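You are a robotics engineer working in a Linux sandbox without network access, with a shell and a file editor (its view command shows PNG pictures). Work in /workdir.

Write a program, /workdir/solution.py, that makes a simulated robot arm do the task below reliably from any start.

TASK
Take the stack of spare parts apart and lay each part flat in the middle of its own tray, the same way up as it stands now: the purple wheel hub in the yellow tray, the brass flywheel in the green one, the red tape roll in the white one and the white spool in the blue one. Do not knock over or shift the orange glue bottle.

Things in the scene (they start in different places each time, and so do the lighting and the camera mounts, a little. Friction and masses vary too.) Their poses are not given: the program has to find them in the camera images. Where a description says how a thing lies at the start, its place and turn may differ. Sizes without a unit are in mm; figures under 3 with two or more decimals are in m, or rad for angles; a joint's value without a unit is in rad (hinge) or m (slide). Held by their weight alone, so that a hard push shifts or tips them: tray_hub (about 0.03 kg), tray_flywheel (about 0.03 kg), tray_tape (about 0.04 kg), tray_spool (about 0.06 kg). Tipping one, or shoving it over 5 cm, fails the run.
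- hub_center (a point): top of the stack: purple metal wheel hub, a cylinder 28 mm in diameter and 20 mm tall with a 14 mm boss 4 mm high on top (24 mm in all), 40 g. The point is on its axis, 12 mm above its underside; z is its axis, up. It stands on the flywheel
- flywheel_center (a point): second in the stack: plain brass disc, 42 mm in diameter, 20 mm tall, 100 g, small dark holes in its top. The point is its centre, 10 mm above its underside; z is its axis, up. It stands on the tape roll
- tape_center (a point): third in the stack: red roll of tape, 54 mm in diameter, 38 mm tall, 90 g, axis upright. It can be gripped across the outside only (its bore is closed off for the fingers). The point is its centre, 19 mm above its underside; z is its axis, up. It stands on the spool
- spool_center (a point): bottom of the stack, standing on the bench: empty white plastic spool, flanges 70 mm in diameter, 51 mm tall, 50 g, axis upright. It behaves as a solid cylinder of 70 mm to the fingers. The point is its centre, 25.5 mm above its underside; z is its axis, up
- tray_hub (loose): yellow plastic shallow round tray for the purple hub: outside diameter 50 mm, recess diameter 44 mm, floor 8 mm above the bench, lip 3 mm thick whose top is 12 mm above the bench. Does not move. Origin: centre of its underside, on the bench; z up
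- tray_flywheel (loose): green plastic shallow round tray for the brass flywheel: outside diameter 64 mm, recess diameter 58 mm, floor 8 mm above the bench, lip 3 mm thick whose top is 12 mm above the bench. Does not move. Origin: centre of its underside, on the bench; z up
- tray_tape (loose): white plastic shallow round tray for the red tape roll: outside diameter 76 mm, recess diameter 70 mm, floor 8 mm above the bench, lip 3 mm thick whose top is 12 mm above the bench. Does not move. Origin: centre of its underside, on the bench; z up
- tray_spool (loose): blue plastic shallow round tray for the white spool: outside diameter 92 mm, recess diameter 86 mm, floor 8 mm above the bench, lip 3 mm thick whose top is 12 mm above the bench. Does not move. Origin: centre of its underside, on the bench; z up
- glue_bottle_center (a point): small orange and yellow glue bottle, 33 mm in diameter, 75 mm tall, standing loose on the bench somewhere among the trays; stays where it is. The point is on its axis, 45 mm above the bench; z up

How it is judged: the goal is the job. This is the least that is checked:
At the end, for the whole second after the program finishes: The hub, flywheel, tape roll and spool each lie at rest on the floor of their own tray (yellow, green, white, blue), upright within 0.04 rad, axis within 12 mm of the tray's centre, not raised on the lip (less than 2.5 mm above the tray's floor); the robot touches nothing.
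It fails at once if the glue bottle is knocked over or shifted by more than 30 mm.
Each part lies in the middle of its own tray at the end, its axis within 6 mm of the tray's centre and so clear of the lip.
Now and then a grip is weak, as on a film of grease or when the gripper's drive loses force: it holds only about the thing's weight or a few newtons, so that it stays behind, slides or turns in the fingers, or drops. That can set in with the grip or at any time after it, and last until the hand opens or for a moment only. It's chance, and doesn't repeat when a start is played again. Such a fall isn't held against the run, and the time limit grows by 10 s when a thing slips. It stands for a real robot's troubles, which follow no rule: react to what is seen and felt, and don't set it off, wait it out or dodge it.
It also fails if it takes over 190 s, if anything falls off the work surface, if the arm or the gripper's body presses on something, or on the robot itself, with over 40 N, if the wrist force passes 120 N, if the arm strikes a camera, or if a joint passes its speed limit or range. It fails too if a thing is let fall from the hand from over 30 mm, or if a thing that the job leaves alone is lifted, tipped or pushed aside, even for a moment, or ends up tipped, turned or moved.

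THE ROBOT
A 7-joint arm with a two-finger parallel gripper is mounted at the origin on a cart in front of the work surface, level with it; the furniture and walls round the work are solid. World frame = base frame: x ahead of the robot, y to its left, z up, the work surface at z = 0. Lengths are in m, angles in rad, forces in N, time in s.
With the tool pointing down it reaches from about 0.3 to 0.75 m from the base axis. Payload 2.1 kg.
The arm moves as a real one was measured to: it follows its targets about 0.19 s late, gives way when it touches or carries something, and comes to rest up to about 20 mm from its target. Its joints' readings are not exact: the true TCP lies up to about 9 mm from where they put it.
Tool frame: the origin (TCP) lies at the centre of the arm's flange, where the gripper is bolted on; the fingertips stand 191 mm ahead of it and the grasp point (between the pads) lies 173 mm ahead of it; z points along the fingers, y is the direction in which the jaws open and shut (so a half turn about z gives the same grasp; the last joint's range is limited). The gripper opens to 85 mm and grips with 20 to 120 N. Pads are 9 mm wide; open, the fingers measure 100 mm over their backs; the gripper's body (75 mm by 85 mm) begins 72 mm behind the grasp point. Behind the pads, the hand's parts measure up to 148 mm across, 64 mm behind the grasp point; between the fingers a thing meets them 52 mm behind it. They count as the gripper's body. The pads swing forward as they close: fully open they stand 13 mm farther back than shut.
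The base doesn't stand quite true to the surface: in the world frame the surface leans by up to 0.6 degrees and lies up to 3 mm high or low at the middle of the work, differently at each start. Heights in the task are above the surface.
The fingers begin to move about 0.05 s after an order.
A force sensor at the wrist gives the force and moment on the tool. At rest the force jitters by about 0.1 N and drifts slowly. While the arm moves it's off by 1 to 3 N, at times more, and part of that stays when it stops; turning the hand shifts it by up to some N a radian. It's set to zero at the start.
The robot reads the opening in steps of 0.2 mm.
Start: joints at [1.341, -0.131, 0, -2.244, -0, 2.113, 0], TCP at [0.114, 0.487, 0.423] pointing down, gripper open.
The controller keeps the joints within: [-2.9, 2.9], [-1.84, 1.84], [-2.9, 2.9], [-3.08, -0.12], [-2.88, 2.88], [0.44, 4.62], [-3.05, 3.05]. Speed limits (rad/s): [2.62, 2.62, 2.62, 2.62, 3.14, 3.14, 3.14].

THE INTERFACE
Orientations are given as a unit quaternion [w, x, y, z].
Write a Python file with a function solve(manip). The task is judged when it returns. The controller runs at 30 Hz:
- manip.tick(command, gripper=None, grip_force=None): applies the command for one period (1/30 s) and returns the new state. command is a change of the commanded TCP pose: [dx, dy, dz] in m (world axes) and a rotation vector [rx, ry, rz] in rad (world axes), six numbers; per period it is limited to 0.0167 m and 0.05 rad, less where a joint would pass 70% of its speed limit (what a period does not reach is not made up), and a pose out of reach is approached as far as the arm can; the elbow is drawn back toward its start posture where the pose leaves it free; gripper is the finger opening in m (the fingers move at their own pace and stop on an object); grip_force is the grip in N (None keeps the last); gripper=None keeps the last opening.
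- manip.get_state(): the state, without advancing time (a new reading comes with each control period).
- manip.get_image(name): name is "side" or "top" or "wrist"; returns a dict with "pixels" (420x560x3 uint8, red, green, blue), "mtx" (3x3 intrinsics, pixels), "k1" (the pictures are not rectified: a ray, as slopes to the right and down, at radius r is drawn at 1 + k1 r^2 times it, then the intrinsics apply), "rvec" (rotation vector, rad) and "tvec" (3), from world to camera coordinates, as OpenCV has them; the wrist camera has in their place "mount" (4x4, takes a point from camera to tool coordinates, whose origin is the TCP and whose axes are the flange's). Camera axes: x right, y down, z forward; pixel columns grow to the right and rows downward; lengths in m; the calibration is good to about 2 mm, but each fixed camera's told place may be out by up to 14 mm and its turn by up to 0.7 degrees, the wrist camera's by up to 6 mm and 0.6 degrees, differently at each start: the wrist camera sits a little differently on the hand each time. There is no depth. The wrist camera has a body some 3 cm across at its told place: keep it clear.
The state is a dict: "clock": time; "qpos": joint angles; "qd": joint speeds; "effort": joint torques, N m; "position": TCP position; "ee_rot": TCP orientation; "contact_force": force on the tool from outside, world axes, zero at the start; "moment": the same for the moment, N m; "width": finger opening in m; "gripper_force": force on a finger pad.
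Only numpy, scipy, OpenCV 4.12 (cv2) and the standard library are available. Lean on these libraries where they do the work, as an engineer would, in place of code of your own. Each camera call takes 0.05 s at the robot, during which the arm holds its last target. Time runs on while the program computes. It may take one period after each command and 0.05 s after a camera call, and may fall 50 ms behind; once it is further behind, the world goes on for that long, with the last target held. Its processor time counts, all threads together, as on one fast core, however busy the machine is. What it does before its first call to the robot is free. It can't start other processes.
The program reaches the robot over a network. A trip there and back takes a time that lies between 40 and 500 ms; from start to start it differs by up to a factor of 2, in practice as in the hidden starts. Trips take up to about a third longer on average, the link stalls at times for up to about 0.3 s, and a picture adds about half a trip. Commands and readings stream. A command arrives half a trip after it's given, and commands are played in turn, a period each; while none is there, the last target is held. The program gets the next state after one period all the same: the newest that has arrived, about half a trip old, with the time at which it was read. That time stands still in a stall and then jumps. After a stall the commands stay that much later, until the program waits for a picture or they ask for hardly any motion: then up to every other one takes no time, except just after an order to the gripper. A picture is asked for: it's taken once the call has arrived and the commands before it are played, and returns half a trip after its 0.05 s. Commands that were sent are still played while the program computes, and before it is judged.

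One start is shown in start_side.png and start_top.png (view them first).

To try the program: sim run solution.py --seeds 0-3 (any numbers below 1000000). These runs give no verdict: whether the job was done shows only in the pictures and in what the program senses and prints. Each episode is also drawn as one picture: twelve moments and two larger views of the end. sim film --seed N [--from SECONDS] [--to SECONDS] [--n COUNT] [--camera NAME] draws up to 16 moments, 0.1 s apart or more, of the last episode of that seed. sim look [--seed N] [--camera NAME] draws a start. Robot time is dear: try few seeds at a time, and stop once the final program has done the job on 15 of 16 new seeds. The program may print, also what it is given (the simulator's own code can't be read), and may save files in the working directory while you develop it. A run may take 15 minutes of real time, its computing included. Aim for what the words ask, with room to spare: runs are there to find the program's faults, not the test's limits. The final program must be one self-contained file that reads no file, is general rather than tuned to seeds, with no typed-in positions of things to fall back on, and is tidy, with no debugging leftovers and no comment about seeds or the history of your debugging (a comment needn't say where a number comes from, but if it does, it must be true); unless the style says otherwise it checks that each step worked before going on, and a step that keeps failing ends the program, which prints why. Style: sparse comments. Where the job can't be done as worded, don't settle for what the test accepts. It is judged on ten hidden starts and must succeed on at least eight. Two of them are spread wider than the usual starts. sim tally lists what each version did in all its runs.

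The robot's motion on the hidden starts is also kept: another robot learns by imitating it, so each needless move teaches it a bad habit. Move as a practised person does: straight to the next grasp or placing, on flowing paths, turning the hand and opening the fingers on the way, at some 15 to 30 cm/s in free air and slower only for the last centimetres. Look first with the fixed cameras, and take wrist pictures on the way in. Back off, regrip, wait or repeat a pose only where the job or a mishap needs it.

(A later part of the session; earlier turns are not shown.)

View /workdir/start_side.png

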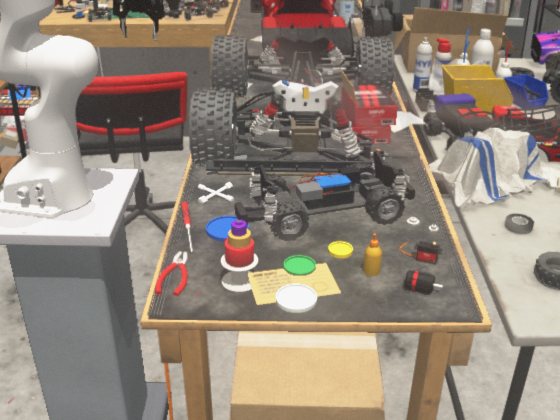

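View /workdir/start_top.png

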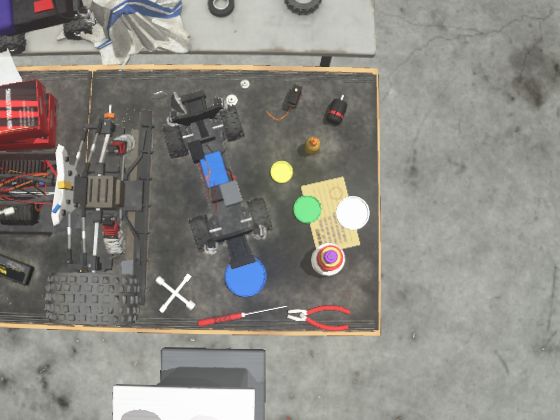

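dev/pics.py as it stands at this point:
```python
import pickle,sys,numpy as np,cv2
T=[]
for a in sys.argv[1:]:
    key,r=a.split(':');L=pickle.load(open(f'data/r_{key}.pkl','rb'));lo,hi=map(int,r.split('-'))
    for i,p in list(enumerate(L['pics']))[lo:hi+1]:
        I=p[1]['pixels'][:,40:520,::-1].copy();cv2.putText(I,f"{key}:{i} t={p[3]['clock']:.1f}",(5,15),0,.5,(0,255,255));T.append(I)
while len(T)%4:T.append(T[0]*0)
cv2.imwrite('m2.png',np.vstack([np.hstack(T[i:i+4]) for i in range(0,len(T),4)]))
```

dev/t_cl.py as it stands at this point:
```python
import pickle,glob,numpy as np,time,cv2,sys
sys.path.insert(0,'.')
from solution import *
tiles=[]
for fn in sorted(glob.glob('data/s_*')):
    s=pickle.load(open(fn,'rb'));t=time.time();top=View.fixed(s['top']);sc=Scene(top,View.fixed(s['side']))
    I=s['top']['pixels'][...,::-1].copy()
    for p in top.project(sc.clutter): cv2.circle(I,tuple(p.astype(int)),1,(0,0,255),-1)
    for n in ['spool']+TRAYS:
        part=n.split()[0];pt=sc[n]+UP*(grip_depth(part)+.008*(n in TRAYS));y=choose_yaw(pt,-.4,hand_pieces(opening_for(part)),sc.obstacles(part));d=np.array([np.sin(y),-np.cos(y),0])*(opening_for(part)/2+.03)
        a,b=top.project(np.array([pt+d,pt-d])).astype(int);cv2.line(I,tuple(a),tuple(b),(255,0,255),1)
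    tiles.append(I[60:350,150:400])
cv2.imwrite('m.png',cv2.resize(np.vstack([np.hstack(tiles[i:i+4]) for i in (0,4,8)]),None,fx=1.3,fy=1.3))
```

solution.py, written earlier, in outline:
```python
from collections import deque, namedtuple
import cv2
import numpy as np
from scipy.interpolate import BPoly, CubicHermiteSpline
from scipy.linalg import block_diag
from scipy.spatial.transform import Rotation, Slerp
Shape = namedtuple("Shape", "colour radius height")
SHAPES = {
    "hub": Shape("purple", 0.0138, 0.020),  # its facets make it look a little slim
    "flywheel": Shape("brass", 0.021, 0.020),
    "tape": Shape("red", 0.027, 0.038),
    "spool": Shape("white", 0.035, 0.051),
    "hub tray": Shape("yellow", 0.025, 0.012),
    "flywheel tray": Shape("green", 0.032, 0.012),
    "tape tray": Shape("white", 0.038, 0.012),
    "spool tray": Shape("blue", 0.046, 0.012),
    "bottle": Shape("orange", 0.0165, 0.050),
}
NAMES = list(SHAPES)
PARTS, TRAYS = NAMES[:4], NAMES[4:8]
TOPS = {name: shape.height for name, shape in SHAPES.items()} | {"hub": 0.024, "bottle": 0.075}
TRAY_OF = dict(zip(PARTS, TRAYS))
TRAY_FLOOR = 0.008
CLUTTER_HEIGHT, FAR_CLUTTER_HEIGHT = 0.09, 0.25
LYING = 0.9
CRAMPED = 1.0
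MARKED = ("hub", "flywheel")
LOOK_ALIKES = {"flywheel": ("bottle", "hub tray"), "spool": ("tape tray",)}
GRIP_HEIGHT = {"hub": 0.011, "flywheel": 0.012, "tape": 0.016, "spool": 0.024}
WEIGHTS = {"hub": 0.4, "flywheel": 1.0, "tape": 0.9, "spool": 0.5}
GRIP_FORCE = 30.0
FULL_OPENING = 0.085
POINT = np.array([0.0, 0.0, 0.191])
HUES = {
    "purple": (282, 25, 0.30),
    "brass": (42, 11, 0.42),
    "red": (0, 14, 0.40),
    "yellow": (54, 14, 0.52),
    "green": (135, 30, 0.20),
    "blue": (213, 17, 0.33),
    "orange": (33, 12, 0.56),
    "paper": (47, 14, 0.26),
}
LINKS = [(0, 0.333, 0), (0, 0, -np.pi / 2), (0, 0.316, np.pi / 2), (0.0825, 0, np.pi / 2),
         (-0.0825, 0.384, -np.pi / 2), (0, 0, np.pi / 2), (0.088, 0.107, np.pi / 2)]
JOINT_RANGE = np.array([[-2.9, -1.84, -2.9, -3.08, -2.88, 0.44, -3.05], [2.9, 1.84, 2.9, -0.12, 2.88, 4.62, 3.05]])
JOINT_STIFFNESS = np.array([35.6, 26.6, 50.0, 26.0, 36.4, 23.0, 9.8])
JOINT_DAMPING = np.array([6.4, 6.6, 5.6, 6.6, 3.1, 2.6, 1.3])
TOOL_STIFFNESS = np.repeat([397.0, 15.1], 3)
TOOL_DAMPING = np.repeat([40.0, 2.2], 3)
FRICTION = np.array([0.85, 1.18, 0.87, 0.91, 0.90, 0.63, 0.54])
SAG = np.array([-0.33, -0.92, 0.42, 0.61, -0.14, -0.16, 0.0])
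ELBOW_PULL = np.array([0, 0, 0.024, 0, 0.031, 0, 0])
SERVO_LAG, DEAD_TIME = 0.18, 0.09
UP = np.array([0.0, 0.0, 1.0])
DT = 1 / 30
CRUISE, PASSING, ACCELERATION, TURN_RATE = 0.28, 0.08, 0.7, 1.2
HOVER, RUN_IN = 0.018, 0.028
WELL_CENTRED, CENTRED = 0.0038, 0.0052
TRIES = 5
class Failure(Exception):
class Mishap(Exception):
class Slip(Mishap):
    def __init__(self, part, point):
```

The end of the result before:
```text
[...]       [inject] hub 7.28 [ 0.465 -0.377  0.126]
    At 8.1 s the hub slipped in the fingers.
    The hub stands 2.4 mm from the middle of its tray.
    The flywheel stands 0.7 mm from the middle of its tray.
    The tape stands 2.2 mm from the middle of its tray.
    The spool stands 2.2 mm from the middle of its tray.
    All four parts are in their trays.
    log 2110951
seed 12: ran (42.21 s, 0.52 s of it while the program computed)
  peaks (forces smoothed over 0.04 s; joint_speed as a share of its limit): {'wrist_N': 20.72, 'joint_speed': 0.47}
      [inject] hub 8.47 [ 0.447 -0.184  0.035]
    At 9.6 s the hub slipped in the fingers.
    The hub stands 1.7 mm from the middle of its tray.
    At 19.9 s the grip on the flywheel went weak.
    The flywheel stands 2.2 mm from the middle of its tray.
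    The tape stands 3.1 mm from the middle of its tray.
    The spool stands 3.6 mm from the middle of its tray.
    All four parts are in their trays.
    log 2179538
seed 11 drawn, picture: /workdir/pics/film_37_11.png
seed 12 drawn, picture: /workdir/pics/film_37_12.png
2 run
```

```bash
cd /workdir; python3 dev/pics.py 2086444:6-11 2179538:6-15; python3 dev/show.py 2179538 6 25 >/dev/null; python3 dev/pics.py 2086444:6-11 2179538:6-15
```

View /workdir/m2.png

View /workdir/m.png

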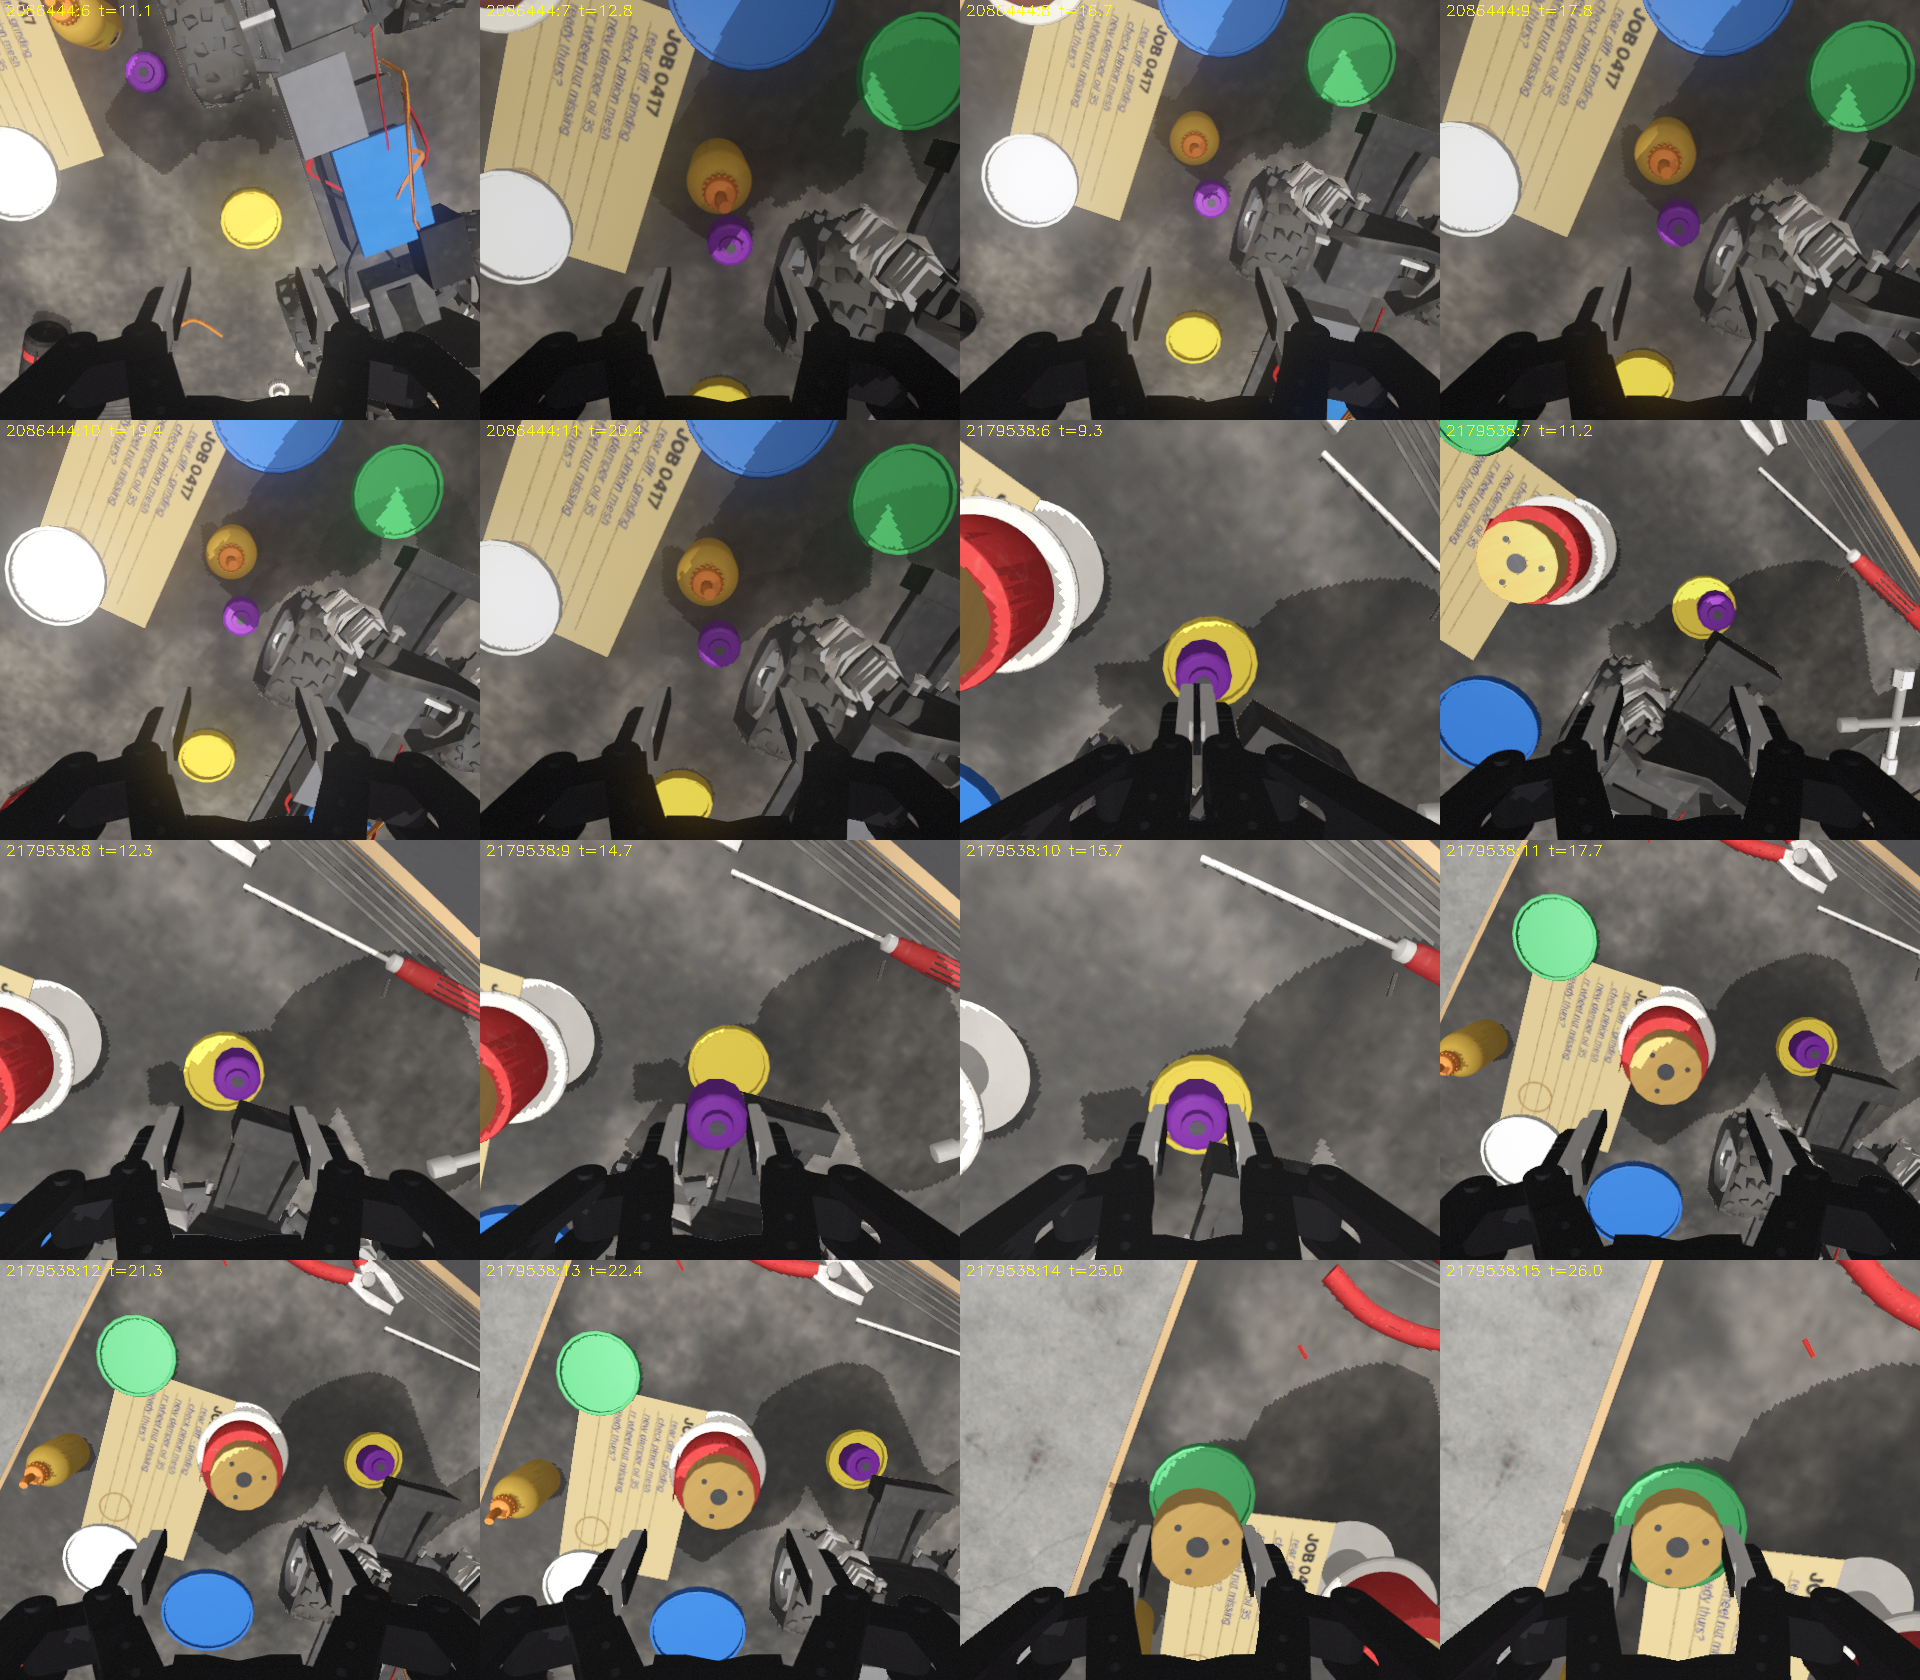

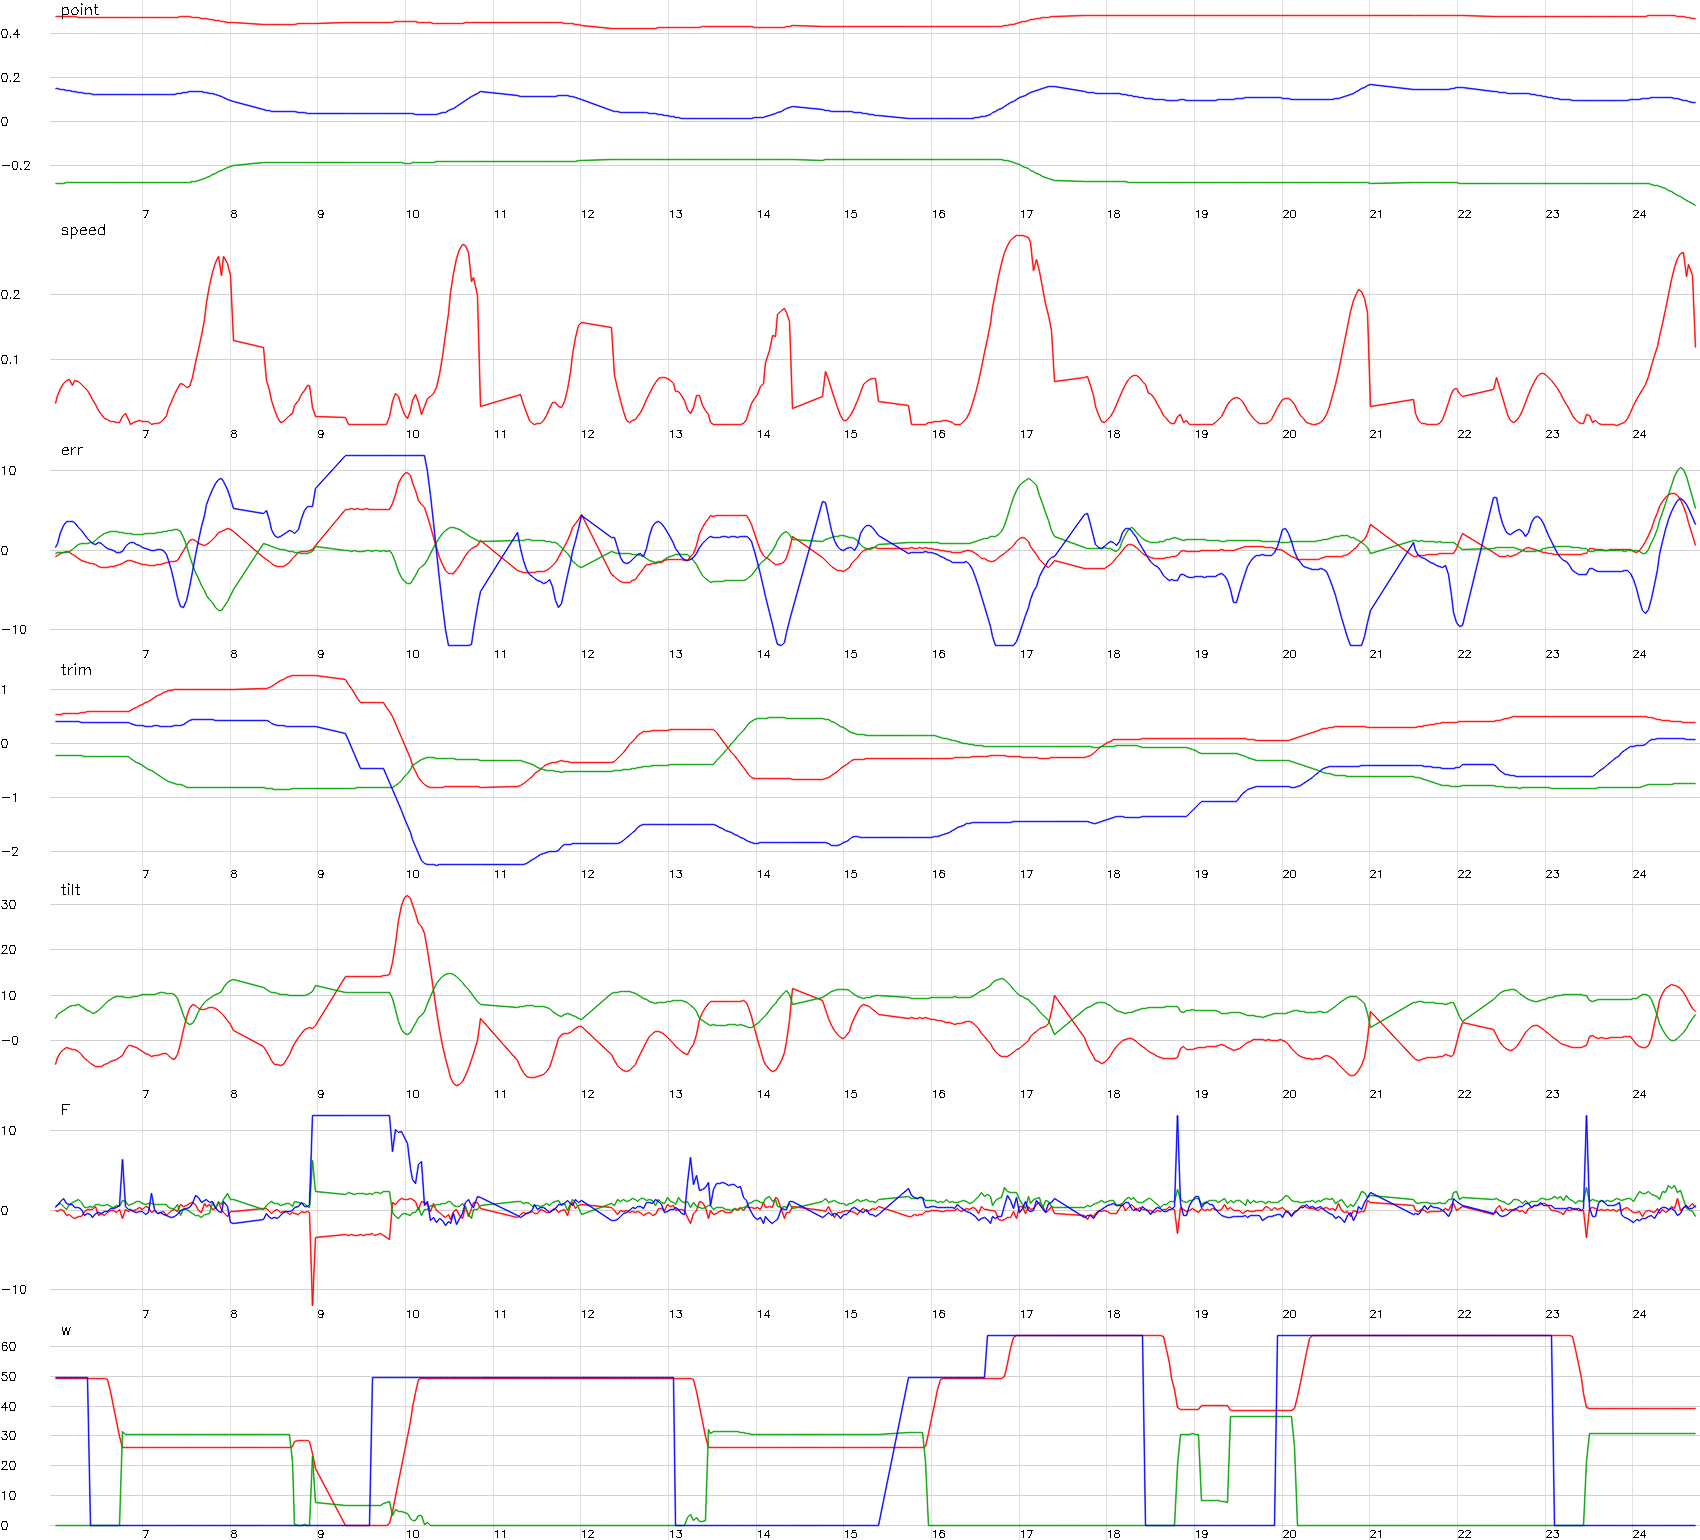

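```bash
cd /workdir; python3 - <<'E'
import pickle,numpy as np,cv2,glob
from solution import *
np.set_printoptions(precision=3,suppress=True,linewidth=170)
L=pickle.load(open('data/r_2086444.pkl','rb'));last=0
for k in L['ticks']:
    s=k[5]
    if s['contact_force'][2]>6 and s['clock']>last+1.5:
        last=s['clock'];R=Rotation.from_quat(s['ee_rot'],scalar_first=True);F=s['contact_force'];print(last,s['position']+R.apply(POINT),yaw_of(R),F,s['moment'],s['width'])
print(L['obs'][-1][2])
E
cat > dev/t_cl.py <<'E'
import pickle,glob,numpy as np,time,cv2,sys
sys.path.insert(0,'.')
from solution import *
tiles=[];P=[(s['top'],s['side']) for s in (pickle.load(open(f,'rb')) for f in sorted(glob.glob('data/s_*')))]+[(L['pics'][1][1],L['pics'][2][1]) for L in (pickle.load(open(f,'rb')) for f in sorted(glob.glob('data/r_*')))]
for a,b in P[:24]:
    top=View.fixed(a);sc=Scene(top,View.fixed(b))
    I=a['pixels'][...,::-1].copy()
    for p,z in zip(top.project(sc.clutter*[1,1,0]+[0,0,.045]),sc.clutter[:,2]): cv2.circle(I,tuple(p.astype(int)),1,(0,0,255) if z<.1 else (255,0,0),-1)
    for n in ['spool']+TRAYS:
        part=n.split()[0];pt=sc[n]+UP*(grip_depth(part)+.008*(n in TRAYS));r,k=choose(pt,pointing_down(yaws_at(pt)),[-.4],hand_pieces(opening_for(part)),sc.obstacles(part));d=r.apply([0,1,0])*(opening_for(part)/4+.054)
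        a,b=top.project(np.array([pt+d,pt-d])).astype(int);cv2.line(I,tuple(a),tuple(b),(255,0,255),1)
    tiles.append(I[70:340,150:400])
cv2.imwrite('m.png',cv2.resize(np.vstack([np.hstack(tiles[i:i+6]) for i in range(0,24,6)]),None,fx=1.3,fy=1.3))
E
python3 dev/t_cl.py
```

View /workdir/m.png

```text
13.3833 [ 0.554 -0.226  0.03 ] 0.6131772280872784 [-2.522 -4.207  9.094] [-0.189  0.444  0.127] 0.049528
14.9167 [ 0.551 -0.217  0.028] 0.6178187577279209 [-6.096 -0.17  24.488] [0.749 1.505 0.162] 0.009966000000000001
17.8333 [ 0.549 -0.21   0.087] 0.7234693863535058 [-8.42   1.058 31.14 ] [1.601 2.735 0.17 ] 0.049679
20.4333 [ 0.549 -0.211  0.086] 0.732120013870201 [-8.128  2.872 30.744] [2.142 2.606 0.134] 0.049679
23.0917 [ 0.55  -0.211  0.087] 0.7320241018377703 [-8.604  2.417 31.501] [2.086 2.694 0.159] 0.049679
[[ 0.551 -0.212 -0.002]
 [ 0.483 -0.392  0.09 ]
 [ 0.483 -0.393  0.052]
 [ 0.483 -0.393  0.001]
 [ 0.671 -0.149 -0.003]
 [ 0.407 -0.188 -0.001]
 [ 0.626 -0.34  -0.001]
 [ 0.421 -0.292  0.   ]
 [ 0.515 -0.252 -0.   ]]
```

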